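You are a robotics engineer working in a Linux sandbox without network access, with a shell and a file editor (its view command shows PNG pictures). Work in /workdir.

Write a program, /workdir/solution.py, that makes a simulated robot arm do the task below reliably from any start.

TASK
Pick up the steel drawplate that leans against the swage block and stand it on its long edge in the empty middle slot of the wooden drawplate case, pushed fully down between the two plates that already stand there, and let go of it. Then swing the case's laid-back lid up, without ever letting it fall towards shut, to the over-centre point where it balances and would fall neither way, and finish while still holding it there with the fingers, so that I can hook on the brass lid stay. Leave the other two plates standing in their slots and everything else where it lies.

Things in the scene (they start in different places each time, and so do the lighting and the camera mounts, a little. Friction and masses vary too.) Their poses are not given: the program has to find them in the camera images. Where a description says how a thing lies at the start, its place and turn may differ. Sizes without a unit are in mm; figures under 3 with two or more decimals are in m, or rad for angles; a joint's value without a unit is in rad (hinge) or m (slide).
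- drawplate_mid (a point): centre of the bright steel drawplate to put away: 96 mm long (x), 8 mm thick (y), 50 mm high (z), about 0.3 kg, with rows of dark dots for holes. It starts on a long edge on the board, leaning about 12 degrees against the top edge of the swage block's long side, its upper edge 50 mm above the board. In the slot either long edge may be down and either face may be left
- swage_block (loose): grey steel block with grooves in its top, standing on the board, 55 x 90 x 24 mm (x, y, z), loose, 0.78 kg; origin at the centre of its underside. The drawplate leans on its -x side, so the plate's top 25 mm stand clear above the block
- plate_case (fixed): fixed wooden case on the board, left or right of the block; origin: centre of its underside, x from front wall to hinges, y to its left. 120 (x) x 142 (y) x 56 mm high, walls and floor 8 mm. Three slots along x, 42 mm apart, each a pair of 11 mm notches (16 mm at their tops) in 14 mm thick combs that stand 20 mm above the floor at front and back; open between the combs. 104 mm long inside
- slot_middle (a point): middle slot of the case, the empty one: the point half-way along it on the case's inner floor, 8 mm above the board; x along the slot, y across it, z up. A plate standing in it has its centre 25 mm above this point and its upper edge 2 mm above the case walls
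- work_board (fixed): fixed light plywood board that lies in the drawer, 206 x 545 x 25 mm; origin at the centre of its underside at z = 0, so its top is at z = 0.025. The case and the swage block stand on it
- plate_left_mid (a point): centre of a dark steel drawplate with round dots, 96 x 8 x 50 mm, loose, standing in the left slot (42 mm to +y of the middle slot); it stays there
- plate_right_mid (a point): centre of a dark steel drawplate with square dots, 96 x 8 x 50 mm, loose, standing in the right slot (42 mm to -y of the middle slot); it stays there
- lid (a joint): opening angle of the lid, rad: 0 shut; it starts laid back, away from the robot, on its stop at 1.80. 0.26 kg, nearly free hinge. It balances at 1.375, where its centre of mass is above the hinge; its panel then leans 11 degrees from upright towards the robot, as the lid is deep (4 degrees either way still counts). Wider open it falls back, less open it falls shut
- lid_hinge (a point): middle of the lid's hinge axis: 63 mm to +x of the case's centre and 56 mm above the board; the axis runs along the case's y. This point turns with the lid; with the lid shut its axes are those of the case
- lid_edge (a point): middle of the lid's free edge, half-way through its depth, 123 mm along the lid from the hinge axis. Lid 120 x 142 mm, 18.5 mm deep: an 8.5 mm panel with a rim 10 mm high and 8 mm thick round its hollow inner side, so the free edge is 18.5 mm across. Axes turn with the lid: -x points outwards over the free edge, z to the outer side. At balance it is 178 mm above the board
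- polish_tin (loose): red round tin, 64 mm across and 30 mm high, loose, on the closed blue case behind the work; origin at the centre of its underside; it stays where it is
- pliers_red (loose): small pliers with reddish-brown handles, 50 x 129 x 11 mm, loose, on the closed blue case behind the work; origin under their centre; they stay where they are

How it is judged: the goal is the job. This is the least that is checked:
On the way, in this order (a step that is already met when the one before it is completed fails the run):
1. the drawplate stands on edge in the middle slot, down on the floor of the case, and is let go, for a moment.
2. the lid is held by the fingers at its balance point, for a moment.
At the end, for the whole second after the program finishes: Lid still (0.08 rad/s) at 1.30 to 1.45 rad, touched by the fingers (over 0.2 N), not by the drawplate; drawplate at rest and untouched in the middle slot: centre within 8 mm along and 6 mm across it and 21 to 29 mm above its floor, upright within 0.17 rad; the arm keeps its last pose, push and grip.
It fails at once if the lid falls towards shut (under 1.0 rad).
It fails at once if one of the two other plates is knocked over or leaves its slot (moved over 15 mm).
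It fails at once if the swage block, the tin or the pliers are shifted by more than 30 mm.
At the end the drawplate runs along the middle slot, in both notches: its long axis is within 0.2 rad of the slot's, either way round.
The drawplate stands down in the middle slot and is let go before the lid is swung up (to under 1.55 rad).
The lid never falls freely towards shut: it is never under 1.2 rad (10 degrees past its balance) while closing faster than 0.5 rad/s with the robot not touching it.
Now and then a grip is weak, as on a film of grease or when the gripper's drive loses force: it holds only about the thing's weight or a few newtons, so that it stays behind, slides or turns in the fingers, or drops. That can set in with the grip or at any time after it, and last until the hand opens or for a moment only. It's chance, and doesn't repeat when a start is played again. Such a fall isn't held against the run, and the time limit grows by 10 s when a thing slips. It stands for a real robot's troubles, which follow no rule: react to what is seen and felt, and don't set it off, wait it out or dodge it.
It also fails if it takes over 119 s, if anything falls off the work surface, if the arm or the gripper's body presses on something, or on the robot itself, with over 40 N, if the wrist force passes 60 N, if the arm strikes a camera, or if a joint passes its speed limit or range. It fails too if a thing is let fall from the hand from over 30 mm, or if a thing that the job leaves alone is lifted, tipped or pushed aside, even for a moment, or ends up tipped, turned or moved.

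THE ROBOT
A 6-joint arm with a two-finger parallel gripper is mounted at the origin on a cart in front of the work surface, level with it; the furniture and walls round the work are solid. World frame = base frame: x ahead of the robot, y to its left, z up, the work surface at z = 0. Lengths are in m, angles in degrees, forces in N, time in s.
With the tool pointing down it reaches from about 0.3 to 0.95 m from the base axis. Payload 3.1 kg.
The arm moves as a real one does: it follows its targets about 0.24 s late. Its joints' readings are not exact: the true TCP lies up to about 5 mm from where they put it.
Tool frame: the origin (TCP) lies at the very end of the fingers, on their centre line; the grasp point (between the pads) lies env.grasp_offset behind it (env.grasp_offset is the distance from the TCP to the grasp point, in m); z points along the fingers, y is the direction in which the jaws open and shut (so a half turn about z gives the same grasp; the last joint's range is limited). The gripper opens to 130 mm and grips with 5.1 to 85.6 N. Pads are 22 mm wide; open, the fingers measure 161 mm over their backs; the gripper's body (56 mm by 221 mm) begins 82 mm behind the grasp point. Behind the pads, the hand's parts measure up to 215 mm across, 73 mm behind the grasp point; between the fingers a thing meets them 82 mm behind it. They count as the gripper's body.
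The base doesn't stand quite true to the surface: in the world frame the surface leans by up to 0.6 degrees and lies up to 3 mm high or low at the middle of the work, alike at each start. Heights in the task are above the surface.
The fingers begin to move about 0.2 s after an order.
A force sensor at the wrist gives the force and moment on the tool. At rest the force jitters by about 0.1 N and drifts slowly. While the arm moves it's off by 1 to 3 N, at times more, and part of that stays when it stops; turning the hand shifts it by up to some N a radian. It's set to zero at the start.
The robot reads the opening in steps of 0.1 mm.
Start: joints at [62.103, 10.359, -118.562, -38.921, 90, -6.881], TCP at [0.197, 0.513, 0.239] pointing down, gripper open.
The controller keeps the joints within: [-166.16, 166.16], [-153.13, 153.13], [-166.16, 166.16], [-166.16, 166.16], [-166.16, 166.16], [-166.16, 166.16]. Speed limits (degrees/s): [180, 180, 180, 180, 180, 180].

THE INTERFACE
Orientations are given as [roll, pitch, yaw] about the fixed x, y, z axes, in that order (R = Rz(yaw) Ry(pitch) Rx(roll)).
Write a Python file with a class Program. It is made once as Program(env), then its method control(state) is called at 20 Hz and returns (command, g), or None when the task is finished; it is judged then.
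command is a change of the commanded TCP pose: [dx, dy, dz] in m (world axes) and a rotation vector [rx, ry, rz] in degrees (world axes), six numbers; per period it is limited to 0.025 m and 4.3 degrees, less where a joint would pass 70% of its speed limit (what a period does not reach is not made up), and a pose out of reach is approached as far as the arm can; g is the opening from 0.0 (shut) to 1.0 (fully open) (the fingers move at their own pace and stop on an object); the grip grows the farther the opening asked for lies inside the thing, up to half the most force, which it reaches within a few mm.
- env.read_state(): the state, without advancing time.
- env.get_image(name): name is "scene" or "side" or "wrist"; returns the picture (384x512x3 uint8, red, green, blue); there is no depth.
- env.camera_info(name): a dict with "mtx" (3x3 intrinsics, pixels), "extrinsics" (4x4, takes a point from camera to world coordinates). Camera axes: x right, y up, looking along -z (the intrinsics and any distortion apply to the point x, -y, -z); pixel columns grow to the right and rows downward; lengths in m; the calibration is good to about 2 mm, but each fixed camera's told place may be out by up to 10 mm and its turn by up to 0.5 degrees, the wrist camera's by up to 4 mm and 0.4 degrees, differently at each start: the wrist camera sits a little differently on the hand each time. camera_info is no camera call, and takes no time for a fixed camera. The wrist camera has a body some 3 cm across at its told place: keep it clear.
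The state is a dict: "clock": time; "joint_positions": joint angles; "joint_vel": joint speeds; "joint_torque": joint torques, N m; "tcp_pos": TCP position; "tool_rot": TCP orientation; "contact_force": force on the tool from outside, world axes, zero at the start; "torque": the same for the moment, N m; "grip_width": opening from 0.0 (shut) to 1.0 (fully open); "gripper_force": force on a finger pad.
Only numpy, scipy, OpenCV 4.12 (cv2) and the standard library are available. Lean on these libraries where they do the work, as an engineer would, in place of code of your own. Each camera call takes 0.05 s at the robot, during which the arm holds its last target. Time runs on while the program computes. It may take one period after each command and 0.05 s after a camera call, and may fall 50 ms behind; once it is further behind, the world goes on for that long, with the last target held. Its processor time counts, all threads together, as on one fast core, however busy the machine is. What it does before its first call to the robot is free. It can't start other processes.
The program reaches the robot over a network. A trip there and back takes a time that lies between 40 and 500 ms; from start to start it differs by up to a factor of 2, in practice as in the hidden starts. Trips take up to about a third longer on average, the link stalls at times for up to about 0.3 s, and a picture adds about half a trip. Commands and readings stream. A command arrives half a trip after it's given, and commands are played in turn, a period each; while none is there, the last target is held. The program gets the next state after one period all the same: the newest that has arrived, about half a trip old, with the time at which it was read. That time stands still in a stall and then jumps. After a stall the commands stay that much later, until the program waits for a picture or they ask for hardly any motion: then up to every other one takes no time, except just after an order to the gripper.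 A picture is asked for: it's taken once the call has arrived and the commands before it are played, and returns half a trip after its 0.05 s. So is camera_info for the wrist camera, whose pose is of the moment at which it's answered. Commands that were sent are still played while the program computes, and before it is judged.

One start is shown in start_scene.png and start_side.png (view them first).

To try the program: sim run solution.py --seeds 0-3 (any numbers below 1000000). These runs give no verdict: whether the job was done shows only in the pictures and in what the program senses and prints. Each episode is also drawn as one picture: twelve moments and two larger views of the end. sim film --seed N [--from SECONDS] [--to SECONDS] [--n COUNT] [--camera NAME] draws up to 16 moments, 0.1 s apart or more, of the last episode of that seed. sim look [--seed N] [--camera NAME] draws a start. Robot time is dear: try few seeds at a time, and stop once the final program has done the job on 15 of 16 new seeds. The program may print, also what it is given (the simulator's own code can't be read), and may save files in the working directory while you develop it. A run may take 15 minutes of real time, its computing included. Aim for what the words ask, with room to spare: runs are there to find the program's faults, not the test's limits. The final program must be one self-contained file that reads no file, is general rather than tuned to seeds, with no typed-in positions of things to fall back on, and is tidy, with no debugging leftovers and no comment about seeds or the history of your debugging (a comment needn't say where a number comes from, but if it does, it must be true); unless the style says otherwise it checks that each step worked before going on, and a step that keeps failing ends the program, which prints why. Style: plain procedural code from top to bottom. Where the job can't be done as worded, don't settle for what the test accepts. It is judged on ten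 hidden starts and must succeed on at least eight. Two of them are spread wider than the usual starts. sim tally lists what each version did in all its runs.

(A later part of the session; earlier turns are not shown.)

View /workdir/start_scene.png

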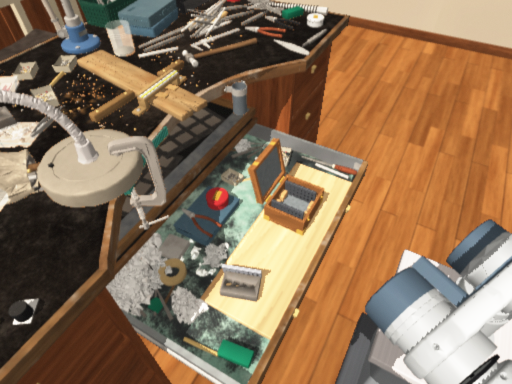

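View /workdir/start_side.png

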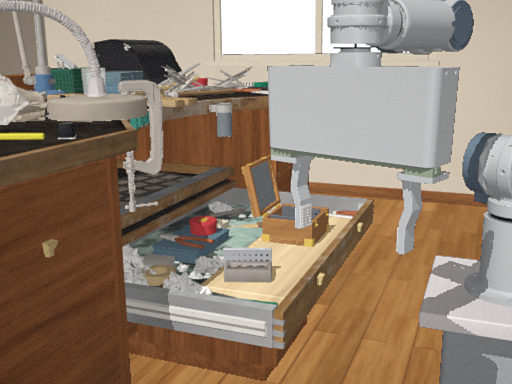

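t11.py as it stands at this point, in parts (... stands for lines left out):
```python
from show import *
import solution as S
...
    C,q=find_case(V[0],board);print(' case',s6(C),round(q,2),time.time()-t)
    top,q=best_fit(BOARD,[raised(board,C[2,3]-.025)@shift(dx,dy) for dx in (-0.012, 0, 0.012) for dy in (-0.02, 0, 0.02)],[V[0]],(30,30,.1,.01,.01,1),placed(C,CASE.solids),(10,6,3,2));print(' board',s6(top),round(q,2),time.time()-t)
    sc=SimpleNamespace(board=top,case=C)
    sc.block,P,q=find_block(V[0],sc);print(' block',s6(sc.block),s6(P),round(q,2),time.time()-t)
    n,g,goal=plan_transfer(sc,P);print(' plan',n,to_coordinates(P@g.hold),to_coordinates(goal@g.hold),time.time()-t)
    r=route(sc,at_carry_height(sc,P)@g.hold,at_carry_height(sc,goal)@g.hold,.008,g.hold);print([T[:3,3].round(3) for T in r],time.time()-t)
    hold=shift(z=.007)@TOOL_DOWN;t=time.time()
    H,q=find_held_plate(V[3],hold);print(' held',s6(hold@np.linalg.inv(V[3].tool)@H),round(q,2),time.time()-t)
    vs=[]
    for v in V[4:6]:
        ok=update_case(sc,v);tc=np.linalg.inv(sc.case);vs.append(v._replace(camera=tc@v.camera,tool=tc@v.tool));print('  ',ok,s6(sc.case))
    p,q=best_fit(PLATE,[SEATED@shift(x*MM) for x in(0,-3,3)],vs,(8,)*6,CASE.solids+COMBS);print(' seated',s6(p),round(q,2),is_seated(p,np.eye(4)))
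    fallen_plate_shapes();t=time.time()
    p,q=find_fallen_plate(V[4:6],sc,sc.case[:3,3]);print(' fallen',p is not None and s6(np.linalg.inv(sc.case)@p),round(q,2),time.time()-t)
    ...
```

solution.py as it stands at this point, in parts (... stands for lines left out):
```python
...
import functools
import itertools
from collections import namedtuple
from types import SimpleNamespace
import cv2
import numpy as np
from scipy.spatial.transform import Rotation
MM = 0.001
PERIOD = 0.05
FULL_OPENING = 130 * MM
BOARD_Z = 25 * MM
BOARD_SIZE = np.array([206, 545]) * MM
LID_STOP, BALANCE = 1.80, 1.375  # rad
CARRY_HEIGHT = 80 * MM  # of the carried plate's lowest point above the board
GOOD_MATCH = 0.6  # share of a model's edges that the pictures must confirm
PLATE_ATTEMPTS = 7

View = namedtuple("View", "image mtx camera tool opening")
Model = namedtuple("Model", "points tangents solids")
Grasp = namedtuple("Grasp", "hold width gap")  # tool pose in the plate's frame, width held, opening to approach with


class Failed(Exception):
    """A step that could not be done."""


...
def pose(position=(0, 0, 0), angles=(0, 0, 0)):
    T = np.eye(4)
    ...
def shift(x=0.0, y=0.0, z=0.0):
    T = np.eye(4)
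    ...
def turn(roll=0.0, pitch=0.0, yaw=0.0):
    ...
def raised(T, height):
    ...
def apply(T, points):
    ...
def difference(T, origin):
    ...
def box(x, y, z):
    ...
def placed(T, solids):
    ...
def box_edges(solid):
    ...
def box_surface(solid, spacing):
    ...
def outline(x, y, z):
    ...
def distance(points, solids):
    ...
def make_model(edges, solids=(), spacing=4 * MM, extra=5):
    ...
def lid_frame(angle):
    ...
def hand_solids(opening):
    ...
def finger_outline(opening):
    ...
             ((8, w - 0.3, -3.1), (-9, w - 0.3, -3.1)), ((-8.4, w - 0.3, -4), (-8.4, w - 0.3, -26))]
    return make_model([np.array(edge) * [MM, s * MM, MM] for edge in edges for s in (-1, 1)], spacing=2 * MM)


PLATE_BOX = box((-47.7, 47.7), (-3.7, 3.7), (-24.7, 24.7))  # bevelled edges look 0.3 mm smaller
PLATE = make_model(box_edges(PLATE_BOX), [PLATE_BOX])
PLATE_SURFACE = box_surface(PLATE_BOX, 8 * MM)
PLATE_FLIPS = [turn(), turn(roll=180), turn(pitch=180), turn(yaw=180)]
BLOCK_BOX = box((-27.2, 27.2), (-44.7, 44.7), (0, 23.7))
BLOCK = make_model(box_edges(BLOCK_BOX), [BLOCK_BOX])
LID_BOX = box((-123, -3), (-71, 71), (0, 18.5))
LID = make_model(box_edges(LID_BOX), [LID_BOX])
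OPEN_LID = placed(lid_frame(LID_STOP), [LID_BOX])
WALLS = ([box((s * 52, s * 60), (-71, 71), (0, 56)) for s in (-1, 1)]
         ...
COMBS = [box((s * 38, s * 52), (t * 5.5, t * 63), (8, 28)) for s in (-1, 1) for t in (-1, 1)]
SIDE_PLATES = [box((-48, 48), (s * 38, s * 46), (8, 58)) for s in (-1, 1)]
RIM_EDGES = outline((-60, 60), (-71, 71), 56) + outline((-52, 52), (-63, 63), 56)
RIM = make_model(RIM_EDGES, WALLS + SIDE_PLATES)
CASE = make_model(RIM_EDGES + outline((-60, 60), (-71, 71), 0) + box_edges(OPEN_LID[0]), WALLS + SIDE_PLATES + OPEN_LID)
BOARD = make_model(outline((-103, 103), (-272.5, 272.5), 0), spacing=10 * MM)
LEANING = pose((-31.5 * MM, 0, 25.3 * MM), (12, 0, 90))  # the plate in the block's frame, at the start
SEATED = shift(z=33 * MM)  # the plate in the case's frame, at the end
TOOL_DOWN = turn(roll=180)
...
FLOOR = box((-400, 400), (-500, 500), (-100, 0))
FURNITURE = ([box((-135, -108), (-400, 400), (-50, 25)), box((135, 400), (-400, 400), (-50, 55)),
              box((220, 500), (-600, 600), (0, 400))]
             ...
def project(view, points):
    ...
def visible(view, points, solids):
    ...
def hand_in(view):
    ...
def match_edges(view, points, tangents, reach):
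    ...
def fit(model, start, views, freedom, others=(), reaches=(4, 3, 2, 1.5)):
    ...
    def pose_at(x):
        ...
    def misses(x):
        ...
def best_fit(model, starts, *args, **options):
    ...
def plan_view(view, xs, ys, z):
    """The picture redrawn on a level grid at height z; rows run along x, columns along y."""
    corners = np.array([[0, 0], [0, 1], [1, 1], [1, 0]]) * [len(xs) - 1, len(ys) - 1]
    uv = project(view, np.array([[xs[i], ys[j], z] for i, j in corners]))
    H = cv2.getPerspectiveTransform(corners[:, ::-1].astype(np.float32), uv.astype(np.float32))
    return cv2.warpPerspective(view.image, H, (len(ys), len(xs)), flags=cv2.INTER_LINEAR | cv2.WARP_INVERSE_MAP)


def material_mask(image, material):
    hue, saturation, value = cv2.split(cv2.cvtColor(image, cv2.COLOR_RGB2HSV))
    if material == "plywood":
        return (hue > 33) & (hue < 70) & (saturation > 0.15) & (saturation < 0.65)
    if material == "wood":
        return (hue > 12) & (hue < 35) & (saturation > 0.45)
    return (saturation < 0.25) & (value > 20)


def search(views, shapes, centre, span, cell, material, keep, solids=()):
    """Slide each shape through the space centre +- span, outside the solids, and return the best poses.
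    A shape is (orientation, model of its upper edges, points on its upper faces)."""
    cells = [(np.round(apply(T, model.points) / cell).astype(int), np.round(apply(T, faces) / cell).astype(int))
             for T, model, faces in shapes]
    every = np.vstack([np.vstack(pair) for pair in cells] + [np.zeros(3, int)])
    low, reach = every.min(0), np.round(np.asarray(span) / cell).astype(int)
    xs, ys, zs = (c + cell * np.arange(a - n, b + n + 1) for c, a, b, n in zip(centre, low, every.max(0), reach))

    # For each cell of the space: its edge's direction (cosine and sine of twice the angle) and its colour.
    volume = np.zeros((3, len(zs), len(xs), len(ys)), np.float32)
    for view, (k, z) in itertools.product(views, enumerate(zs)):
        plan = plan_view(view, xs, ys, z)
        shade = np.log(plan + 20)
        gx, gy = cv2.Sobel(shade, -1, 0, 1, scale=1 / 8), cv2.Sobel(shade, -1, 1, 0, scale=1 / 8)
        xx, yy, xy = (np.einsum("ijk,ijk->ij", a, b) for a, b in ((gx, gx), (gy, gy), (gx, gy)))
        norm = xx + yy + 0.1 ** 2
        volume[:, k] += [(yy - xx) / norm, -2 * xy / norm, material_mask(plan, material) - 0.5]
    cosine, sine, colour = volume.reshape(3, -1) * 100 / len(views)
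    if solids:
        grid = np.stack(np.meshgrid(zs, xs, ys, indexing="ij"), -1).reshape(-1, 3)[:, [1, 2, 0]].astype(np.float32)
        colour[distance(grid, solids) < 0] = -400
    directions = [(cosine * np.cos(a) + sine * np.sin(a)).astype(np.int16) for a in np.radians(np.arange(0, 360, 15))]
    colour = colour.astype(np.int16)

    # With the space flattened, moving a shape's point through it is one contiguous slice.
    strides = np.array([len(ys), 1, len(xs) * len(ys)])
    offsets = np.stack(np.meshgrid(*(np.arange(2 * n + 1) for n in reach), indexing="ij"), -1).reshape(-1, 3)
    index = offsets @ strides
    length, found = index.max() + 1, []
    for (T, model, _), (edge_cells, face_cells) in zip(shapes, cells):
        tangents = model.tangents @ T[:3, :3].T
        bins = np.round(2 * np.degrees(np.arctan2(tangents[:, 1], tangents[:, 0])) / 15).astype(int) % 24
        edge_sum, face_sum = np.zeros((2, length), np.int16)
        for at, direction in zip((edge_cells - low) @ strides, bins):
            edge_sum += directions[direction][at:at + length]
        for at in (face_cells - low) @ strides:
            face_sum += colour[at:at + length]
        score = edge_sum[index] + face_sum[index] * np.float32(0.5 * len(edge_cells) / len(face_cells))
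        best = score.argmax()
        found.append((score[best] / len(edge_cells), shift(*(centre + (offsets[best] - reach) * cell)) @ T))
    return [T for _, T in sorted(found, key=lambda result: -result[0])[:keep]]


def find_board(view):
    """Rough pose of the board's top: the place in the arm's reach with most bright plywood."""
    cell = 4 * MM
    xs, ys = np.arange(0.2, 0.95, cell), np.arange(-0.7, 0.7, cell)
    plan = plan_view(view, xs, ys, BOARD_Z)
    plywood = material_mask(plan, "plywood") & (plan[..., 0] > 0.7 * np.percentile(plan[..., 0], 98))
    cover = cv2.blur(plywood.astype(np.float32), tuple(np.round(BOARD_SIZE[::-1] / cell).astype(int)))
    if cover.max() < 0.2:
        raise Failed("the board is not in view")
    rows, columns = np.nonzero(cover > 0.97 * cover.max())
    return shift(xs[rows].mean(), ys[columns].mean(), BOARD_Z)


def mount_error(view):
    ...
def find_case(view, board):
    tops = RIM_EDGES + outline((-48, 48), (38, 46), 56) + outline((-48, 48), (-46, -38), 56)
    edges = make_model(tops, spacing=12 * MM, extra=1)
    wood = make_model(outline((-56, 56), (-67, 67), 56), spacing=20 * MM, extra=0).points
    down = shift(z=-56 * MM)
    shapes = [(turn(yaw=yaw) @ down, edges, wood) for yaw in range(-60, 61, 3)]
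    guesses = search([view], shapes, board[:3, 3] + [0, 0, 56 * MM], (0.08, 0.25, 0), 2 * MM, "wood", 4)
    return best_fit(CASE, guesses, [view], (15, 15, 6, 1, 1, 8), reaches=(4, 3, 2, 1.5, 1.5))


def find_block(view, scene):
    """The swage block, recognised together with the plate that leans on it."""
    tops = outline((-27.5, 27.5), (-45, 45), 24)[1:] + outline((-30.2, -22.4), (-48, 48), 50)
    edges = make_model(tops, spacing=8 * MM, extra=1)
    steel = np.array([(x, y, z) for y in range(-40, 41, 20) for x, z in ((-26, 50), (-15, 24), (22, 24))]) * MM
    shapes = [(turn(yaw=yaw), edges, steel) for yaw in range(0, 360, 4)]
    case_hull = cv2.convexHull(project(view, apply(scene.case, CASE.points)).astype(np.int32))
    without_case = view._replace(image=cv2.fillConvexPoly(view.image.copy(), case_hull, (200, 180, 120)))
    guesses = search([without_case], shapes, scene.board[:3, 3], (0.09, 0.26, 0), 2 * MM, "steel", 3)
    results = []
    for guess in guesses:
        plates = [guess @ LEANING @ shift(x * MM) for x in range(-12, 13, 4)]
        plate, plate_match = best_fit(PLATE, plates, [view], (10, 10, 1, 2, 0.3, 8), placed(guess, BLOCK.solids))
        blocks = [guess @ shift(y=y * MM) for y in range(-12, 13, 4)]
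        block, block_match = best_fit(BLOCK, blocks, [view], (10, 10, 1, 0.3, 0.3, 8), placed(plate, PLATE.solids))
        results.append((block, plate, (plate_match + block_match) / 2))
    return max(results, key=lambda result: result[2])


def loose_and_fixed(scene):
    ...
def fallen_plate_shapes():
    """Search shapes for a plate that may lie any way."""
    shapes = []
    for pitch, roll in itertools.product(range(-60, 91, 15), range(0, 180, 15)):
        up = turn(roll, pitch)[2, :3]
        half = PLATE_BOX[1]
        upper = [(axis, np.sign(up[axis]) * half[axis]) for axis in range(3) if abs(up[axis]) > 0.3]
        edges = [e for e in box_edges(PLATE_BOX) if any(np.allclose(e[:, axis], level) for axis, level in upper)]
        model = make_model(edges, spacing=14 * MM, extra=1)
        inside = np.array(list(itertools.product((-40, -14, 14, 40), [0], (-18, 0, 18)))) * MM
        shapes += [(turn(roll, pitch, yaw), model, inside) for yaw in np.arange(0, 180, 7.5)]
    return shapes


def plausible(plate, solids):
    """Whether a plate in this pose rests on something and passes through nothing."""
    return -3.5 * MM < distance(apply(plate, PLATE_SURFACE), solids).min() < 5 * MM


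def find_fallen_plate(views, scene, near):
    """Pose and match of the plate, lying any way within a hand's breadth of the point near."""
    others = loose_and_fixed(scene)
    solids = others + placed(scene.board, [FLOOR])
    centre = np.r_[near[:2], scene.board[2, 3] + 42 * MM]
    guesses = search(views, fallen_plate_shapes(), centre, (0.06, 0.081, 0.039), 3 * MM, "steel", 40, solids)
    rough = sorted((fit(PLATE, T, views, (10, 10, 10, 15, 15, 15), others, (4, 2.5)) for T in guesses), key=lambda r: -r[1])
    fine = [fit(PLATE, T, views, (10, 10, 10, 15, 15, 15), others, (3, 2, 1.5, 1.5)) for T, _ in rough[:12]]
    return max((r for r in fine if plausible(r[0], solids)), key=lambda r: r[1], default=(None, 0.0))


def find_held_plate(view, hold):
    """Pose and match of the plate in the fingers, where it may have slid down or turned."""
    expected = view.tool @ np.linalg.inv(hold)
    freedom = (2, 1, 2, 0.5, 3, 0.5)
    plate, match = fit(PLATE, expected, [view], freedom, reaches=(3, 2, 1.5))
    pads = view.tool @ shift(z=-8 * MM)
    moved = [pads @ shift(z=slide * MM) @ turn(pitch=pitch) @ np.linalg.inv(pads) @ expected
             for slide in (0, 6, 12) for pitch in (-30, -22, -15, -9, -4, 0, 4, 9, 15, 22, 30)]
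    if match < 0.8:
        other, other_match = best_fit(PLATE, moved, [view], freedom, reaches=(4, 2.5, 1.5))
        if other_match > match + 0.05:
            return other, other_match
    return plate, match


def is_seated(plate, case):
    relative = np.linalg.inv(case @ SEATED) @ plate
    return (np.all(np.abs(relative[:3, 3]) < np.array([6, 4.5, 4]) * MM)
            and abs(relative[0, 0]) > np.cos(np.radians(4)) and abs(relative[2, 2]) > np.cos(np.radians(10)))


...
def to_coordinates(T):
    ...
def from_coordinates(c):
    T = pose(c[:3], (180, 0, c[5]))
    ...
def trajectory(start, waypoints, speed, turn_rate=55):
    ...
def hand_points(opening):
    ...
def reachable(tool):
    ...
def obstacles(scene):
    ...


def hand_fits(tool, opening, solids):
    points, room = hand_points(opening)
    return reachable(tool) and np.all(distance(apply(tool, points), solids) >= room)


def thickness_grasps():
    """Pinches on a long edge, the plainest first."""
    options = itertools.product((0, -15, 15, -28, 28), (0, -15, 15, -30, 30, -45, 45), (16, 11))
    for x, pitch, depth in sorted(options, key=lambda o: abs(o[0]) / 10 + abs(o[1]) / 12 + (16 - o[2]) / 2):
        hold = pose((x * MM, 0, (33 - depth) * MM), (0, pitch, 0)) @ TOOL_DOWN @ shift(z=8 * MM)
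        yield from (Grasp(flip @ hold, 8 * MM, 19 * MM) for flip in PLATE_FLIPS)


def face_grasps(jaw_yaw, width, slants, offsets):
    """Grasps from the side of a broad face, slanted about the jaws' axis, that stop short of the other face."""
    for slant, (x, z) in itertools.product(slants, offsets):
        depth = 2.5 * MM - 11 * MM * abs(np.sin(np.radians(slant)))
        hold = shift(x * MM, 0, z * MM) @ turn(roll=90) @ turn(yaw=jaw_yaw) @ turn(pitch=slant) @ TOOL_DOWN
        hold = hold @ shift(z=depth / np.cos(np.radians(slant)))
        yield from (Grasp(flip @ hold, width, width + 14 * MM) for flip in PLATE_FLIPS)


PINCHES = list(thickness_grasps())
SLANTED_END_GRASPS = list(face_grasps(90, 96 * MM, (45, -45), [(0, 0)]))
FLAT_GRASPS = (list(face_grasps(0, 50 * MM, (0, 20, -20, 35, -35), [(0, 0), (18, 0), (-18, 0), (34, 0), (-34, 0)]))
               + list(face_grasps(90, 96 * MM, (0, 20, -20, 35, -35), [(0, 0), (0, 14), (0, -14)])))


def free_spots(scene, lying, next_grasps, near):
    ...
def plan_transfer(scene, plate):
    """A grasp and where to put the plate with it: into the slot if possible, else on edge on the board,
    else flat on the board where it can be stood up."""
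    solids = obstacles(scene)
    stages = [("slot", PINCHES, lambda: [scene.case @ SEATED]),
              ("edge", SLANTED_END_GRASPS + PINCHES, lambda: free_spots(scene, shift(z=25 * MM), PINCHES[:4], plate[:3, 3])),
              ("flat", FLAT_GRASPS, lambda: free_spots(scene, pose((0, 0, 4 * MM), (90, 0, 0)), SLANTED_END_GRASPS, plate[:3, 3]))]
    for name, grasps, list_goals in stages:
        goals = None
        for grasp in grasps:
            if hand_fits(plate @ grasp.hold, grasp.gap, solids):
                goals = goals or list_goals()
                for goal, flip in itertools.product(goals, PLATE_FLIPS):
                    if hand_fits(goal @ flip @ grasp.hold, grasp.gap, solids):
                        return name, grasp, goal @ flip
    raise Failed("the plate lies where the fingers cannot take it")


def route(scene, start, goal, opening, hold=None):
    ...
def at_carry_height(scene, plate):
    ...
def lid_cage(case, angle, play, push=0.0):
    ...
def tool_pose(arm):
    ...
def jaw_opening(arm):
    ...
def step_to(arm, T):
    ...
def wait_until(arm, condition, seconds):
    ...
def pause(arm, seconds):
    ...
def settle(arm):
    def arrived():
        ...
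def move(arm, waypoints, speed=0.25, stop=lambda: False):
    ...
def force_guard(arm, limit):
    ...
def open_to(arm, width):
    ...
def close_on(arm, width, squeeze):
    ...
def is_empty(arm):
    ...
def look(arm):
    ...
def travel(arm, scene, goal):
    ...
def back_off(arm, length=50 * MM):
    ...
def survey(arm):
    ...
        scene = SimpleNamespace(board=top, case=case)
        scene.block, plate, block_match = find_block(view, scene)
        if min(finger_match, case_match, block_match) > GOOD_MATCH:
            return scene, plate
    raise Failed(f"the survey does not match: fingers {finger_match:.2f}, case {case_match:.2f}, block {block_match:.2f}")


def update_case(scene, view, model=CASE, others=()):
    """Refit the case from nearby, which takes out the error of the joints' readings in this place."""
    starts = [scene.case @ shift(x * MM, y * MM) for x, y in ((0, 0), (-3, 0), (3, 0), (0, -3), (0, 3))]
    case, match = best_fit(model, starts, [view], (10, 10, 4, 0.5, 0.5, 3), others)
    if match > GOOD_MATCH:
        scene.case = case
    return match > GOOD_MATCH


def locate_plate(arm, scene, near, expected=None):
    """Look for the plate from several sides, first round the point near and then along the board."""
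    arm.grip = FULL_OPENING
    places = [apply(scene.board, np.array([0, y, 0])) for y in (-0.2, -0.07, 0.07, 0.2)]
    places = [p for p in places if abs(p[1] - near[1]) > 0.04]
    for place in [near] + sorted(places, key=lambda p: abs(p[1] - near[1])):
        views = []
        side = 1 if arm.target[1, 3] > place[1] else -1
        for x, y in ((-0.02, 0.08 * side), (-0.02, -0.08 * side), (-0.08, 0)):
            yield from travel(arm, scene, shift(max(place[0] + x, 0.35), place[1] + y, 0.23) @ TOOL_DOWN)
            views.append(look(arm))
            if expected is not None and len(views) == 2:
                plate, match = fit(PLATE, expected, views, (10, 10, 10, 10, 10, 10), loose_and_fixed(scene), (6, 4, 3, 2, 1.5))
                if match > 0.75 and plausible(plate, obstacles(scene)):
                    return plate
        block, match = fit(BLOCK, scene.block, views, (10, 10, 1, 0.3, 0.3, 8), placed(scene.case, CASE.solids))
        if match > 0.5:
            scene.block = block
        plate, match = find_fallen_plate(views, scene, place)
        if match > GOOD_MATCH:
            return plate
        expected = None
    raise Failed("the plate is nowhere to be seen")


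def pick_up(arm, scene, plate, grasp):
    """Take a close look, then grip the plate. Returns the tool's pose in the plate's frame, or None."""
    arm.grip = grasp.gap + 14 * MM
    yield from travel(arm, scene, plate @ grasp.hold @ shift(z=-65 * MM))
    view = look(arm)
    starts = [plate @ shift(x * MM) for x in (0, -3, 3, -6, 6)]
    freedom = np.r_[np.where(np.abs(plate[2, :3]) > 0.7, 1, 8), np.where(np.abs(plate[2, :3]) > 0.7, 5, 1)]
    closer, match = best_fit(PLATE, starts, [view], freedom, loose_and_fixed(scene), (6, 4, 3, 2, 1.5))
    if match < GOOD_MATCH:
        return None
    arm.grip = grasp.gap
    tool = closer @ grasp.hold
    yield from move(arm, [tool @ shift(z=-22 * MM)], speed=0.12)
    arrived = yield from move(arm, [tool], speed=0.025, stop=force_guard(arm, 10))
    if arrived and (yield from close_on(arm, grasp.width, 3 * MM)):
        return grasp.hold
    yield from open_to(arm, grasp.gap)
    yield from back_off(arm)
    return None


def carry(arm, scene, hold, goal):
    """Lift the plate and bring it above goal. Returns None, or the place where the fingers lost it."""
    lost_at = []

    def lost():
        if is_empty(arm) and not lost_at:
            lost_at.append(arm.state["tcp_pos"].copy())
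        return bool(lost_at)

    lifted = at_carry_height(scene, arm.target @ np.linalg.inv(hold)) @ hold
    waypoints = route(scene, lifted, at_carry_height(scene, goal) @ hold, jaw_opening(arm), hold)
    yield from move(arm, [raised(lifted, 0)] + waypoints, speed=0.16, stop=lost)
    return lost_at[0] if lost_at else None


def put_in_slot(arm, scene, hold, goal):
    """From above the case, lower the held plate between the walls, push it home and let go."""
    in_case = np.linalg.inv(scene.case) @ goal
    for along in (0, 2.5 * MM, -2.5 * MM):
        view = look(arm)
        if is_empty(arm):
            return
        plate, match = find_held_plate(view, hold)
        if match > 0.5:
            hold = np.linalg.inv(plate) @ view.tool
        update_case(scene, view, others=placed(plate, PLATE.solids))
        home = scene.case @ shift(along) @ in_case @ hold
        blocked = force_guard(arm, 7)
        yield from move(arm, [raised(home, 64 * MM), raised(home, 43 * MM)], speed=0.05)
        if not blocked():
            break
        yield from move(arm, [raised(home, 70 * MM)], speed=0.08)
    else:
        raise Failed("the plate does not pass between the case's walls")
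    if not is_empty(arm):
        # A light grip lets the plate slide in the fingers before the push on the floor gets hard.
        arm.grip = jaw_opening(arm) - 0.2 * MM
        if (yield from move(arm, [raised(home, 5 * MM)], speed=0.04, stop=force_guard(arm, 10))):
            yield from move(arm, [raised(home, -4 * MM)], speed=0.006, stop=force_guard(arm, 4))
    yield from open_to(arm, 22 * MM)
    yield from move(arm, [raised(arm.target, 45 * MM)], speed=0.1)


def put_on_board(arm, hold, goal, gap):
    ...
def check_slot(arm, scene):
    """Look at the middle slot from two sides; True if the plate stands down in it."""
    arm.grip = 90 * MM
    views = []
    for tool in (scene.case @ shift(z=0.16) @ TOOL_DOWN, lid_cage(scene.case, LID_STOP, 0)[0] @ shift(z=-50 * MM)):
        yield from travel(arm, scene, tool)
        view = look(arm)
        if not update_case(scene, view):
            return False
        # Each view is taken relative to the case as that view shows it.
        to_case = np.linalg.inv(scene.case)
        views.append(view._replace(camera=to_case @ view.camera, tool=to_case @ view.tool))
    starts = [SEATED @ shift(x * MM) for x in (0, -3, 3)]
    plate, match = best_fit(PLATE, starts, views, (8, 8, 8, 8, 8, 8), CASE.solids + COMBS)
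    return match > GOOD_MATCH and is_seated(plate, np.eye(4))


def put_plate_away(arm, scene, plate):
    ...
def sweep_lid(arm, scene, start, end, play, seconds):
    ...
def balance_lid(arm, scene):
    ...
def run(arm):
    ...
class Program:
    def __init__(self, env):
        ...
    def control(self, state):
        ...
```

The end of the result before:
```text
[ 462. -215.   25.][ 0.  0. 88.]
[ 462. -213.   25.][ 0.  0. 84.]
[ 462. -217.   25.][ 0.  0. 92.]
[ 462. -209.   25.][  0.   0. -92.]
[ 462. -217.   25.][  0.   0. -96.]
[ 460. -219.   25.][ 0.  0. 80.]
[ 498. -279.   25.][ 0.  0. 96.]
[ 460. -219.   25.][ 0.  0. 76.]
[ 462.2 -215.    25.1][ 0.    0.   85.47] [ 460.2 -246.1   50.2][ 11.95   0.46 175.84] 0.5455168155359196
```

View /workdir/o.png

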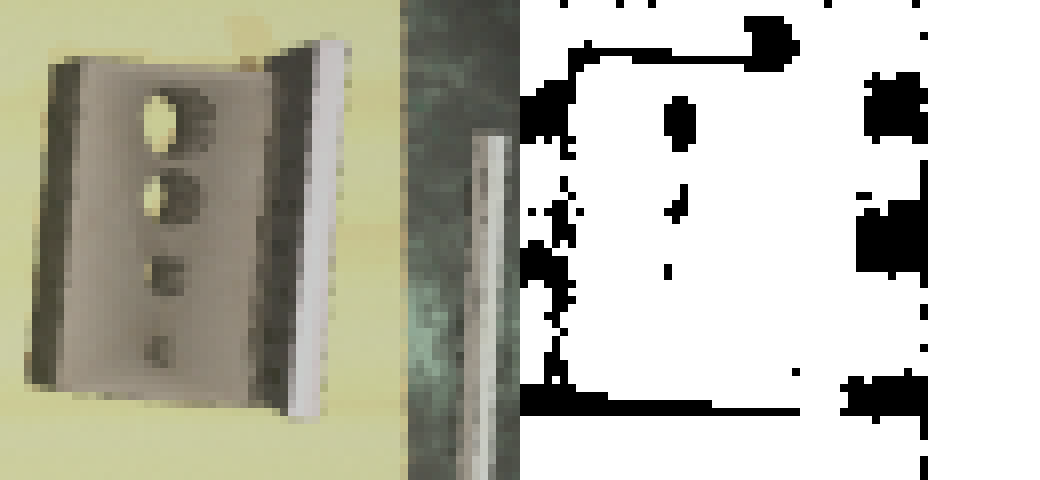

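```bash
cd /workdir; python3 - <<'E'
import re
s=open('solution.py').read()
def rep(a,b,n=1):
    global s
    assert s.count(a)>=1,a
    s=s.replace(a,b)
def func(name,new):
    global s
    m=re.search(r'^(@functools.cache\n)?def %s\(.*?(?=^\n\n)'%name,s,re.S|re.M);assert m,name
    s=s[:m.start()]+new.strip('\n')+'\n'+s[m.end():]
rep('PLATE_FLIPS =','PLATE_DOTS = np.array([(x, 0, z) for x in np.linspace(-38.9, 38.9, 8) for z in (-13, 0, 13)]) * MM\nPLATE_FLIPS =')
func('material_mask','''
def plywood_mask(image):
    hue, saturation, _ = cv2.split(cv2.cvtColor(image, cv2.COLOR_RGB2HSV))
    return (hue > 33) & (hue < 75) & (saturation > 0.15) & (saturation < 0.65)


def wood_mask(image):
    hue, saturation, _ = cv2.split(cv2.cvtColor(image, cv2.COLOR_RGB2HSV))
    return (hue > 12) & (hue < 35) & (saturation > 0.45)


def steel_mask(image):
    red, green, blue = cv2.split(image)
    return (green - blue < 0.17 * (green + 10)) & (np.abs(red - green) < 0.17 * (green + 10))


def dot_map(image):
    """From 0 to 1: how much each place looks like a dark dot on steel."""
    shade = np.log(image.mean(2) + 10)
    lines = (np.ones((1, 9)), np.ones((9, 1)), np.eye(9), np.eye(9)[::-1])
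    darker = np.min([cv2.morphologyEx(shade, cv2.MORPH_BLACKHAT, line.astype(np.uint8)) for line in lines], axis=0)
    on_steel = cv2.blur(steel_mask(image).astype(np.float32), (7, 7)) > 0.7
    return cv2.dilate(np.clip((darker - 0.1) / 0.25, 0, 1) * on_steel, np.ones((3, 3), np.uint8))


def dot_match(plate, views, others):
    """Share of the plate's visible dots that are darker than the steel on both sides of them."""
    confirmed = []
    for view in views:
        eye = apply(np.linalg.inv(plate), view.camera[:3, 3])
        dots = PLATE_DOTS + [0, 4 * MM * np.sign(eye[1]), 0]
        dots = dots[visible(view, apply(plate, dots), list(others) + hand_in(view))]
        if abs(eye[1]) > 0.13 * np.linalg.norm(eye) and len(dots):
            spots = apply(plate, dots[:, None] + np.outer([-5.5, -1, 0, 1, 5.5], [MM, 0, 0]))
            grey = cv2.remap(view.image, project(view, spots).astype(np.float32), None, cv2.INTER_LINEAR).mean(2) + 10
            confirmed += list(np.clip((0.95 - grey[:, 1:4].min(1) / grey[:, [0, 4]].min(1)) / 0.15, 0, 1))
    return sum(confirmed) / max(len(confirmed), 12)
''')
rep('def search(views, shapes, centre, span, cell, material, keep, solids=()):','def search(views, shapes, centre, span, cell, cue, keep, solids=()):')
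rep('A shape is (orientation, model of its upper edges, points on its upper faces)."""','A shape is (orientation, model of its upper edges, points at which the map cue(image) should be high)."""')
rep('''    for view, (k, z) in itertools.product(views, enumerate(zs)):
        plan = plan_view(view, xs, ys, z)
        shade = np.log(plan + 20)
''','''    layered = [view._replace(image=np.dstack([view.image, cue(view.image)]).astype(np.float32)) for view in views]
    for view, (k, z) in itertools.product(layered, enumerate(zs)):
        plan = plan_view(view, xs, ys, z)
        shade = np.log(plan[..., :3] + 20)
''')
rep('material_mask(plan, material) - 0.5]','plan[..., 3]]')
rep('and its colour.','and the cue.')
rep('colour[distance(grid, solids) < 0] = -400','colour[distance(grid, solids) < -MM] = -200')
rep('np.float32(0.5 * len(edge_cells)','np.float32(0.7 * len(edge_cells)')
s=s.replace('colour','cue_value').replace('face_cells','cue_cells').replace('face_sum','cue_sum').replace('apply(T, faces)','apply(T, spots)').replace('for T, model, faces in','for T, model, spots in')
rep('material_mask(plan, "plywood")','plywood_mask(plan)')
rep('"wood", 4)','wood_mask, 5)')
rep('''    guesses = search([without_case], shapes, scene.board[:3, 3], (0.09, 0.26, 0), 2 * MM, "steel", 3)
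    results = []
    for guess in guesses:
''','''    guesses = search([without_case], shapes, scene.board[:3, 3], (0.09, 0.25, 0), 2 * MM, steel_mask, 8)
    solids = [BLOCK_BOX, (LEANING, PLATE_BOX[1])]
    pair = make_model([edge for solid in solids for edge in box_edges(solid)], solids, extra=1)
    rough = [fit(pair, T @ shift(x * MM), [view], (10, 10, 1, 0.3, 0.3, 8), reaches=(4, 2)) for T in guesses for x in (0, -8, 8)]
    results = []
    for guess, _ in sorted(rough, key=lambda result: -result[1])[:2]:
''')
rep('''        inside = np.array(list(itertools.product((-40, -14, 14, 40), [0], (-18, 0, 18)))) * MM
        shapes += [(turn(roll, pitch, yaw), model, inside)''','''        dots = PLATE_DOTS + [0, 4 * MM * np.clip(2 * up[1], -1, 1), 0]
        shapes += [(turn(roll, pitch, yaw), model, dots)''')
func('find_fallen_plate','''
def fit_loose_plate(start, views, others, reaches=(4, 3, 2, 1.5)):
    """Fit the plate in all six freedoms; its match counts its edges and its dots."""
    plate, edges = fit(PLATE, start, views, (10, 10, 10, 15, 15, 15), others, reaches)
    return plate, (edges + dot_match(plate, views, others)) / 2


def find_fallen_plate(views, scene, near):
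    """Pose and match of the plate, lying any way within a hand's breadth of the point near."""
    others = loose_and_fixed(scene)
    solids = others + placed(scene.board, [FLOOR])
    centre = np.r_[near[:2], scene.board[2, 3] + 42 * MM]
    guesses = search(views, fallen_plate_shapes(), centre, (0.06, 0.081, 0.039), 3 * MM, dot_map, 40, solids)
    rough = sorted((fit_loose_plate(T, views, others, (4, 2.5)) for T in guesses), key=lambda result: -result[1])
    fine = [fit_loose_plate(T @ shift(x * MM), views, others) for T, _ in rough[:6] for x in (0, -6, 6)]
    return max((result for result in fine if plausible(result[0], solids)), key=lambda result: result[1], default=(None, 0.0))
''')
func('find_held_plate','''
def find_held_plate(view, hold):
    """The plate's pose in the fingers: as it was gripped, unless the picture shows that it has slid or turned."""
    expected = view.tool @ np.linalg.inv(hold)
    freedom = (2, 1, 2, 0.5, 2, 0.5)
    plate, match = fit(PLATE, expected, [view], freedom, reaches=(3, 2, 1.5))
    if match < 0.8:
        pads = view.tool @ shift(z=-8 * MM)
        moves = [shift(x * MM) for x in (-9, -6, -3, 3, 6, 9)]
        moves += [shift(z=slide * MM) @ turn(pitch=pitch) for slide in (0, 6, 12) for pitch in (-30, -22, -15, -9, -4, 0, 4, 9, 15, 22, 30)]
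        starts = [pads @ move @ np.linalg.inv(pads) @ expected for move in moves]
        other, other_match = best_fit(PLATE, starts, [view], freedom, reaches=(4, 2.5, 1.5))
        if other_match > match + 0.08:
            plate, match = other, other_match
    return plate if match > 0.65 else expected
''')
rep('''        plate, match = find_held_plate(view, hold)
        if match > 0.5:
            hold = np.linalg.inv(plate) @ view.tool
''','''        plate = find_held_plate(view, hold)
        hold = np.linalg.inv(plate) @ view.tool
''')
rep('''    plate, match = best_fit(PLATE, starts, views, (8, 8, 8, 8, 8, 8), CASE.solids + COMBS)
    return match > GOOD_MATCH and is_seated(plate, np.eye(4))''','''    plate, match = max((fit_loose_plate(T, views, CASE.solids + COMBS) for T in starts), key=lambda result: result[1])
    return match > PLATE_MATCH and is_seated(plate, np.eye(4))''')
rep('PLATE_ATTEMPTS = 7','PLATE_MATCH = 0.52  # the same for the plate\'s edges and dots together\nPLATE_ATTEMPTS = 7')
rep('''fit(PLATE, expected, views, (10, 10, 10, 10, 10, 10), loose_and_fixed(scene), (6, 4, 3, 2, 1.5))
                if match > 0.75 and''','''fit_loose_plate(expected, views, loose_and_fixed(scene), (6, 4, 3, 2, 1.5))
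                if match > GOOD_MATCH and''')
rep('''        if match > GOOD_MATCH:
            return plate
        expected = None''','''        if match > PLATE_MATCH:
            return plate
        expected = None''')
rep('((-0.02, 0.08 * side), (-0.02, -0.08 * side), (-0.08, 0))','((-0.02, 0.1 * side), (-0.02, -0.1 * side), (-0.08, 0))')
# grasp cost
rep('"hold width gap")  # tool pose in the plate\'s frame, width held, opening to approach with','"hold width gap cost")  # hold: the tool\'s pose in the plate\'s frame; gap: opening to approach with')
func('thickness_grasps','''
def thickness_grasps():
    """Pinches on a long edge; the plainest costs least."""
    for x, pitch, depth in itertools.product((0, -15, 15, -28, 28), (0, -15, 15, -30, 30, -45, 45), (16, 11)):
        hold = pose((x * MM, 0, (33 - depth) * MM), (0, pitch, 0)) @ TOOL_DOWN @ shift(z=8 * MM)
        cost = abs(x) / 10 + abs(pitch) / 12 + (16 - depth) / 2
        yield from (Grasp(flip @ hold, 8 * MM, 19 * MM, cost) for flip in PLATE_FLIPS)
''')
rep('''        yield from (Grasp(flip @ hold, width, width + 14 * MM) for flip in PLATE_FLIPS)''','''        cost = abs(slant) / 20 + abs(x + z) / 10
        yield from (Grasp(flip @ hold, width, width + 14 * MM, cost) for flip in PLATE_FLIPS)''')
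rep('''        for grasp in grasps:
            if hand_fits(plate @ grasp.hold, grasp.gap, solids):
                goals = goals or list_goals()
                for goal, flip in itertools.product(goals, PLATE_FLIPS):
                    if hand_fits(goal @ flip @ grasp.hold, grasp.gap, solids):
                        return name, grasp, goal @ flip
''','''        for grasp in sorted(grasps, key=lambda g: g.cost - (plate @ g.hold)[0, 0]):
            if hand_fits(plate @ grasp.hold, grasp.gap, solids):
                goals = list_goals() if goals is None else goals
                for goal in goals:
                    for flip in sorted(PLATE_FLIPS, key=lambda f: -np.trace((goal @ f @ plate.T)[:3, :3])):
                        if hand_fits(goal @ flip @ grasp.hold, grasp.gap, solids):
                            return name, grasp, goal @ flip
''')
rep('-np.trace((goal @ f @ plate.T)[:3, :3])','-np.sum((goal @ f)[:3, :3] * plate[:3, :3])')
rep('[raised(lifted, 0)] + waypoints','[lifted] + waypoints')
open('solution.py','w').write(s)
E
cat > tail.py <<'E'

import pickle as _pk, time as _t, inspect as _ins
np.set_printoptions(precision=3,suppress=True,linewidth=200)
_D=dict(views=[],log=[],ev=[],side=[]);_A=[];_G={}
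def _f(x):
    if isinstance(x,np.ndarray) and x.shape==(4,4): return str((x[:3,3]*1000).round(1))+str(Rotation.from_matrix(x[:3,:3]).as_euler('xyz',degrees=True).round(1))
    if isinstance(x,Grasp): return 'w%d c%.1f'%(x.width*1000,x.cost)
    if isinstance(x,SimpleNamespace): return ''
    if isinstance(x,tuple): return ' '.join(_f(a) for a in x)
    if isinstance(x,float): return '%.2f'%x
    return str(x)
def log(n,*a):
    _D['ev'].append((n,a,len(_D['views'])-1,_A[0].state['clock']))
    print('%.1f v%d'%(_A[0].state['clock'],len(_D['views'])-1),n,_f(a))
def _wrap(n,ex=None):
    f=globals()[n]
    def post(r,a):
        log(n,r,*(ex(r,a) if ex else ()));return r
    if _ins.isgeneratorfunction(f):
        def g(*a,**k): return post((yield from f(*a,**k)),a)
    else:
        def g(*a,**k): return post(f(*a,**k),a)
    globals()[n]=g
for _n in 'mount_error find_case find_block plan_transfer find_fallen_plate carry check_slot locate_plate put_on_board'.split(): _wrap(_n)
_wrap('find_held_plate',lambda r,a:('rel',a[1]@np.linalg.inv(a[0].tool)@r))
_wrap('update_case',lambda r,a:(a[0].case,))
_wrap('close_on',lambda r,a:(float(jaw_opening(a[0])*1e3),float(a[0].state['gripper_force'])))
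_wrap('is_seated',lambda r,a:(np.linalg.inv(a[1])@a[0],))
_bf=best_fit
def best_fit(m,st,*a,**k):
    r=_bf(m,st,*a,**k)
    if _ins.currentframe().f_back.f_code.co_name=='pick_up': log('close look',r,'moved',np.linalg.inv(st[0])@r[0])
    return r
_dm=dot_match
def dot_match(p,v,o):
    r=_dm(p,v,o);_G.setdefault('dots',[]).append(r);return r
_cs=check_slot
def check_slot(arm,scene):
    _G['dots']=[];r=yield from _cs(arm,scene);print('   dots',np.round(_G['dots'],2));return r
_lp=locate_plate
def locate_plate(arm,scene,*a):
    _D.setdefault('loc',[]).append((len(_D['views']),SimpleNamespace(**vars(scene)),a));return (yield from _lp(arm,scene,*a))
_ca=carry
def carry(arm,*a):
    _G.setdefault('t0',len(_D['log']));return (yield from _ca(arm,*a))
_look=look
def look(arm):
    v=_look(arm);_D['views'].append((v.image.astype('u1'),)+tuple(v)[1:]);return v
_P=Program
class Program(_P):
    def control(s,st):
        _A[:]=[s.arm]
        try: r=_P.control(s,st)
        except Exception:
            import traceback;print(traceback.format_exc()[-900:]);r=None
        if DROP and r is not None and 't0' in _G:
            if 'd' not in _G: _G['d']=np.random.default_rng().uniform(*DROP);print('inject at',_G['d'])
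            if 0<=(len(_D['log'])-_G['t0'])*.05-_G['d']<.4: r=(r[0],8.6/130)
        _D['log'].append((st,s.arm.target,s.arm.grip))
        if r is None:
            n='d/s_%d.pkl'%(_t.time()*1000%1e9);_D['ev']=[(e[0],tuple(tuple(x) if isinstance(x,Grasp) else x for x in (e[1][0] if isinstance(e[1][0],tuple) else e[1])),*e[2:]) for e in _D['ev']];_pk.dump(_D,open(n,'wb'));print(n)
        return r
E
cat > mk.sh <<'E'
(cat solution.py; echo "DROP=${1:-None}"; cat tail.py) > dev.py
E
sed -i 's/H,q=find_held_plate/H=find_held_plate/; s/p,q=best_fit(PLATE,\[SEATED.*COMBS);/p,q=max((fit_loose_plate(SEATED@shift(x*MM),vs,CASE.solids+COMBS) for x in(0,-3,3)),key=lambda r:r[1]);/' t11.py; OMP_NUM_THREADS=1 python3 t11.py
```

```text
(array([[ 0.    , -0.9809,  0.1945,  0.0986],
       [-1.    ,  0.    ,  0.    ,  0.    ],
       [-0.    , -0.1945, -0.9809,  0.1532],
       [ 0.    ,  0.    ,  0.    ,  1.    ]]), np.float64(0.03154782162391449))
d/r_221982057.pkl
 mount [ 1.8  1.1 -2.6][ 0.   -0.   -0.02] 0.93 0.06955313682556152
 case [ 457.1 -118.5   25.1][-0.17  0.43  2.63] 0.83 0.1850600242614746
 board [440.3 -25.3  25.1][0.   0.   0.32] 0.79 0.23981690406799316
 block [448.7  59.9  25.1][-0.01  0.02 75.67] [439.4  29.9  50.4][ 12.06   0.   165.89] 0.82 0.6102221012115479
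 plan slot [  0.4399   0.0317   0.0592 -11.7007   2.9404 -14.1096] [ 0.4574 -0.1184  0.0671 -0.1926  0.4191  2.6272] 0.6160597801208496
[array([0.44 , 0.032, 0.139]), array([ 0.449, -0.043,  0.139]), array([ 0.457, -0.118,  0.139]), array([ 0.457, -0.118,  0.139])] 0.6331100463867188
 held [-0.  0.  0.][ 0.  0. -0.] 0.82 0.11410808563232422
   True [ 457.2 -120.    23.3][-0.1  0.5  2.6]
   True [ 458.  -120.2   23. ][-0.15  0.41  2.64]
 seated [ 0.  -0.4 34.9][ 0.88 -0.82  0.13] 0.73 True
 fallen [-9.7 27.8 28.6][124.6   -0.2   -0.05] 0.42 3.196525812149048
the plate lies where the fingers cannot take it 3.2877793312072754
d/r_221986893.pkl
 mount [2.3 1.2 1.7][ 0.   -0.   -0.15] 0.95 0.0642557144165039
 case [458.1  19.5  24.7][ -0.41   0.36 -11.7 ] 0.87 0.16165661811828613
 board [440.6 -25.9  24.7][-0.    0.    0.37] 0.79 0.21297454833984375
 block [ 461.4 -223.1   24.6][ 0.01  0.02 85.41] [ 462.8 -254.2   49.8][ 12.2   -0.06 175.56] 0.85 0.5245881080627441
 plan slot [  0.4629  -0.2523   0.0586 -12.1627   1.0013  -4.4343] [  0.4585   0.0198   0.0667  -0.3296   0.4372 -11.6942] 0.5290861129760742
[array([ 0.463, -0.252,  0.139]), array([ 0.431, -0.116,  0.139]), array([0.458, 0.02 , 0.139]), array([0.458, 0.02 , 0.139])] 0.5775730609893799
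 held [0.1 0.1 0.1][-0.11  0.03  0.05] 0.85 0.11112332344055176
   True [458.4  19.1  23.3][ -0.3    0.54 -11.7 ]
   True [458.9  18.6  23. ][ -0.23   0.37 -11.56]
 seated [ 2.3  0.1 33.9][-0.35 -0.98  0.02] 0.88 True
 fallen [ 4.6 31.  64.9][ -2.43   0.72 179.69] 0.42 3.1076974868774414
slot 0.008 [  0.4699   0.0479   0.0968   2.0783  -0.7962 -11.8679] 3.1124515533447266
d/r_221988288.pkl
 mount [ 1.4  2.1 -3.8][ 0.    0.   -0.16] 0.96 0.06239485740661621
 case [444.6  41.   24.5][-0.09  0.52 -3.37] 0.82 0.1683661937713623
 board [439.9 -26.1  24.5][-0.    0.    0.28] 0.75 0.2224419116973877
 block [ 438.4 -134.7   24.5][-0.02 -0.01 95.55] [ 437.4 -166.4   49.8][  12.37   -0.08 -174.58] 0.85 0.5780758857727051
 plan slot [  0.4372  -0.1645   0.0586 -12.3196  -1.0924   5.4265] [ 0.445   0.041   0.0665 -0.0565  0.5249 -3.3724] 0.5825042724609375
[array([ 0.437, -0.165,  0.138]), array([ 0.441, -0.062,  0.139]), array([0.445, 0.041, 0.139]), array([0.445, 0.041, 0.139])] 0.6039960384368896
 held [-7.9 -0.  -0.1][-0.03  0.41  0.06] 0.85 0.1071932315826416
   True [444.8  40.4  23.7][-0.07  0.58 -3.37]
   True [445.2  40.5  22.7][-0.06  0.46 -3.3 ]
 seated [ 1.2 -0.2 37.5][ 0.82  5.73 -0.41] 0.45 False
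 fallen [ 4.9 30.4 65.3][ -2.4    1.11 179.13] 0.52 3.178083896636963
slot 0.008 [ 0.4522  0.0703  0.0969  2.2852 -0.8157 -4.1544] 3.182490110397339
d/r_221989534.pkl
 mount [4.4 2.  0.7][-0.    0.    0.17] 0.95 0.06177115440368652
 case [ 418.3 -168.4   23.9][-0.14  0.33 -5.81] 0.83 0.16286492347717285
 board [440.6 -30.6  23.9][0.   0.   0.23] 0.78 0.21282291412353516
 block [452.5 122.2  24. ][-0.03  0.03 57.51] [433.9  96.7  49.2][ 12.35  -0.06 147.37] 0.89 0.5411806106567383
 plan slot [  0.435    0.0984   0.058  -10.3697   6.7053 -32.6234] [ 0.4185 -0.1683  0.0659 -0.1081  0.3441 -5.8054] 0.5459918975830078
[array([0.435, 0.098, 0.138]), array([ 0.427, -0.035,  0.138]), array([ 0.419, -0.168,  0.138]), array([ 0.419, -0.168,  0.138])] 0.5743370056152344
 held [-3.3 -0.2  0. ][-0.09  0.48 -0.01] 0.89 0.11051344871520996
   True [ 418.4 -168.7   24.5][-0.16  0.49 -5.83]
   True [ 418.7 -169.4   25.2][-0.23  0.3  -5.58]
 seated [-1.8 -0.7 39. ][-0.17  1.12  1.58] 0.32 False
 fallen [ 9.   5.1 31. ][110.16 -29.72  29.19] 0.5 3.1478378772735596
the plate lies where the fingers cannot take it 3.216459035873413
```

```bash
cd /workdir; python3 - <<'E'
s=open('solution.py').read()
s=s.replace('''    on_steel = cv2.blur(steel_mask(image).astype(np.float32), (7, 7)) > 0.7
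''','''    bright = cv2.medianBlur(image.mean(2), 5) > 0.22 * np.percentile(image, 95)
    on_steel = cv2.blur((steel_mask(image) & bright).astype(np.float32), (9, 9)) > 0.55
''').replace("dot on steel","dot on bright steel")
open('solution.py','w').write(s)
E
sh mk.sh "(0.2,2.0)"; sim run dev.py --seeds 10-13
```

```text
seed 10: stopped at 119.01 s: out of time (119.01 s, 11.6 s of it while the program computed)
  peaks (forces smoothed over 0.04 s; joint_speed as a share of its limit): {'wrist_N': 36.41, 'joint_speed': 0.35}
  printed:
    5.8 v0 mount_error [-0.7 -1.6  1.1][ 0.   0.  -0.2] 0.95
    5.8 v0 find_case [460.   64.3  24.8][ 0.2  0.3 -9.7] 0.81
    5.8 v0 find_block [ 465.1 -243.6   24.7][ 0.   0.  89.2] [ 469.  -274.6   49.9][ 12.1  -0.  179.6] 0.87
    5.8 v0 plan_transfer slot w8 c0.0 [460.1  64.1  57.8][ -0.2  -0.3 170.3]
    10.1 v1 close look [ 469.6 -277.    50.4][ 12.5  -0.2 179.5] 0.84 moved [-0.6  2.4  0.1][ 0.4 -0.1 -0.1]
    14.7 v1 close_on True 7.71 42.79
    inject at 1.8713908465358406
    18.6 v1 carry [0.46  0.064 0.139]
    The plate slipped from the fingers; looking for it.
    27.2 v4 find_fallen_plate None 0.00
    38.8 v7 find_fallen_plate [471.2 115.9  94.1][ 14.6   1.6 170. ] 0.37375686
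    50.8 v10 find_fallen_plate [453.3 -33.5  28.9][ 91.2  -0.3 169.3] 0.8901281
    50.8 v10 locate_plate [453.3 -33.5  28.9][ 91.2  -0.3 169.3]
    50.8 v10 is_seated False [  9.9 -97.5   4.5][ 91.4   0.  179. ]
    50.8 v10 plan_transfer edge w96 c2.2 [441.  -49.7  49.8][180.    0.    0.2]
    58.4 v11 close look [453.5 -34.9  29. ][ 91.   -0.3 169.3] 0.86 moved [-0.4  0.1 -1.3][-0.2  0.   0. ]
    63.2 v11 close_on True 93.97 42.60
    68.2 v11 carry None
    76.9 v11 put_on_board None
    84.0 v13 locate_plate [443.6 -47.6  50. ][-179.9    0.6   -0.4]
    84.0 v13 is_seated False [   2.6 -112.9   25.6][179.8   0.3   9.4]
    84.0 v13 plan_transfer slot w8 c0.0 [460.1  64.1  57.8][-179.8    0.3   -9.7]
    86.8 v14 close look [443.4 -48.8  50. ][179.7   0.6  -0.3] 0.81 moved [-0.2  1.2  0. ][-0.4  0.1 -0. ]
    91.5 v14 close_on True 7.71 42.79
    94.7 v14 carry None
    95.6 v15 find_held_plate [460.2  64.2 129.8][-179.8    0.3   -9.7] rel [0. 0. 0.][-0.  0. -0.]
    95.6 v15 update_case True [459.4  63.3  23.5][ 0.1  0.5 -9.8]
    108.6 v16 update_case True [459.4  63.5  23.4][-0.   0.5 -9.8]
    112.6 v17 update_case True [460.1  62.9  22.2][-0.1  0.3 -9.7]
    112.6 v17 is_seated True [ 3.6  1.3 33.3][-0.2 -1.  -0.2]
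    112.6 v17 check_slot True
       dots [0.83 0.   0.97]
seed 11: ran (66.23 s, 4.66 s of it while the program computed)
  peaks (forces smoothed over 0.04 s; joint_speed as a share of its limit): {'wrist_N': 29.53, 'joint_speed': 0.31}
  printed:
    5.6 v0 mount_error [-1.5  2.5  0.6][-0.   0.   0.1] 0.96
    5.6 v0 find_case [419.  120.5  21.5][ -0.7   0.4 -13.2] 0.78
    5.6 v0 find_block [ 479.4 -110.9   21.5][ 0.   0.  81.8] [ 471.3 -142.1   46.9][ 12.9  -0.1 172.4] 0.87
    5.6 v0 plan_transfer slot w8 c0.0 [419.3 120.8  54.5][  0.7  -0.4 166.8]
    9.3 v1 close look [ 470.5 -141.9   46.9][ 12.5  -0.3 172.5] 0.81 moved [ 0.8 -0.1  0. ][-0.5 -0.2  0.1]
    13.7 v1 close_on True 7.71 42.79
    inject at 0.23702864750810912
    16.1 v1 carry [ 0.468 -0.135  0.146]
    The plate slipped from the fingers; looking for it.
    23.5 v4 find_fallen_plate [ 464.1 -145.4   50. ][  0.9  -0.3 173. ] 0.9082207
    23.5 v4 locate_plate [ 464.1 -145.4   50. ][  0.9  -0.3 173. ]
    23.5 v4 is_seated False [ 104.4 -248.9   26.4][   0.3    0.2 -173.8]
    23.5 v4 plan_transfer slot w8 c0.0 [419.3 120.8  54.5][  0.7  -0.4 166.8]
    29.6 v5 close look [ 464.4 -144.8   49.8][  0.4  -0.3 172.9] 0.86 moved [-0.2 -0.6 -0.1][-0.5  0.  -0.1]
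    33.9 v5 close_on True 7.71 42.80
    37.7 v5 carry None
    38.4 v6 find_held_plate [419.3 121.1 126.6][  0.8  -0.6 166.9] rel [ 0.1 -0.2 -0. ][ 0.1 -0.1  0.1]
    38.4 v6 update_case True [419.3 120.2  22.6][ -0.6   0.6 -13.1]
    50.5 v7 update_case True [419.  120.2  23.2][ -0.6   0.6 -13.1]
    54.5 v8 update_case True [418.7 120.7  23.9][ -0.4   0.7 -13.1]
    54.5 v8 is_seated True [ 2.8  1.8 32.9][0.8 0.  0. ]
    54.5 v8 check_slot True
       dots [0.93 0.   0.93]
    64.0 v8 close_on True 17.80 32.88
    64.7 v9 update_case True [418.7 120.6  23.8][ -0.4   0.7 -13. ]
    The plate is in its slot and the lid is held at 1.375 rad.
    d/s_222641252.pkl
seed 12: ran (70.13 s, 4.42 s of it while the program computed)
  peaks (forces smoothed over 0.04 s; joint_speed as a share of its limit): {'wrist_N': 30.73, 'joint_speed': 0.31}
  printed:
    5.8 v0 mount_error [ 2.8  0.5 -3.6][ 0. -0. -0.] 0.96
    5.8 v0 find_case [ 439.5 -166.1   23.7][ 0.1  0.5 -9. ] 0.84
    5.8 v0 find_block [450.6 127.3  23.6][ 0.   0.  63.1] [439.3  97.9  49. ][ 12.1   0.  153.2] 0.92
    5.8 v0 plan_transfer slot w8 c0.0 [ 439.8 -166.2   56.7][ -0.1  -0.5 171. ]
    9.7 v1 close look [434.2  99.4  49.2][ 11.3  -0.  153.5] 0.83 moved [ 5.2  1.  -0. ][-0.8 -0.   0.3]
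    14.4 v1 close_on True 7.71 42.68
    inject at 0.3341564067844677
    17.2 v1 carry [0.437 0.066 0.136]
    The plate slipped from the fingers; looking for it.
    25.5 v4 find_fallen_plate [432.2  99.4  48.9][ -0.1  -0.4 153.6] 0.8873456
    25.5 v4 locate_plate [432.2  99.4  48.9][ -0.1  -0.4 153.6]
    25.5 v4 is_seated False [-48.8 261.2  24.4][ -0.2   0.1 162.6]
    25.5 v4 plan_transfer slot w8 c0.0 [ 439.8 -166.2   56.7][ -0.1  -0.5 171. ]
    31.8 v5 close look [426.9 101.9  49. ][ -0.9  -0.4 153.8] 0.82 moved [ 5.9  0.1 -0. ][-0.9  0.   0.2]
    36.5 v5 close_on True 7.71 42.64
    40.1 v5 carry None
    40.9 v6 find_held_plate [ 446.2 -167.6  128.7][  0.1  -0.6 170.9] rel [-6.5  0.3 -0.1][ 0.2 -0.1 -0.1]
    40.9 v6 update_case True [ 440.4 -167.4   24.6][ 0.1  0.5 -9. ]
    53.8 v7 update_case True [ 440.5 -167.1   24.8][ 0.   0.5 -9. ]
    57.7 v8 update_case True [ 441.1 -167.7   24.2][-0.   0.3 -8.9]
    57.7 v8 is_seated True [ 3.6 -0.1 33.5][ 0.9 -0.8 -0.3]
    57.7 v8 check_slot True
       dots [0.9 0.  0.9]
    67.7 v8 close_on True 17.80 32.04
    68.5 v9 update_case True [ 440.7 -168.2   24.9][-0.   0.3 -9. ]
    The plate is in its slot and the lid is held at 1.376 rad.
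    d/s_222642002.pkl
seed 13: ran (29.31 s, 4.41 s of it while the program computed)
  peaks (forces smoothed over 0.04 s; joint_speed as a share of its limit): {'wrist_N': 3.56, 'joint_speed': 0.3}
  printed:
    5.5 v0 mount_error [ 1.6  3.2 -2.4][-0.   0.   0.1] 0.96
    5.5 v0 find_case [ 419.9 -121.5   24. ][-0.3  0.3 -6.4] 0.82
    5.5 v0 find_block [467.8 104.3  24.1][-0.   0.1 59.5] [448.8  79.2  49.3][ 12.7  -0.  149.5] 0.81
    5.5 v0 plan_transfer slot w8 c0.0 [ 420.1 -121.3   57. ][  0.3  -0.3 173.6]
    9.1 v1 close look [448.   79.3  49.4][ 12.5   0.2 149.1] 0.78 moved [ 0.8  0.4 -0. ][-0.2  0.1 -0.4]
    13.5 v1 close_on True 7.71 42.78
    inject at 0.71784040900624
    16.5 v1 carry [ 0.436 -0.017  0.138]
    The plate slipped from the fingers; looking for it.
    24.1 v4 find_fallen_plate [405.4  30.7  27.2][ 90.2  -0.  152.5] 0.8570546
    24.1 v4 locate_plate [405.4  30.7  27.2][ 90.2  -0.  152.5]
    24.1 v4 is_seated False [-31.4 149.6   3.7][ 89.8   0.1 158.9]
    Stopped: the plate lies where the fingers cannot take it.
    d/s_222615742.pkl
seed 10 drawn, picture: /workdir/pics/film_16_10.png
seed 11 drawn, picture: /workdir/pics/film_16_11.png
seed 12 drawn, picture: /workdir/pics/film_16_12.png
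seed 13 drawn, picture: /workdir/pics/film_16_13.png
4 run
```

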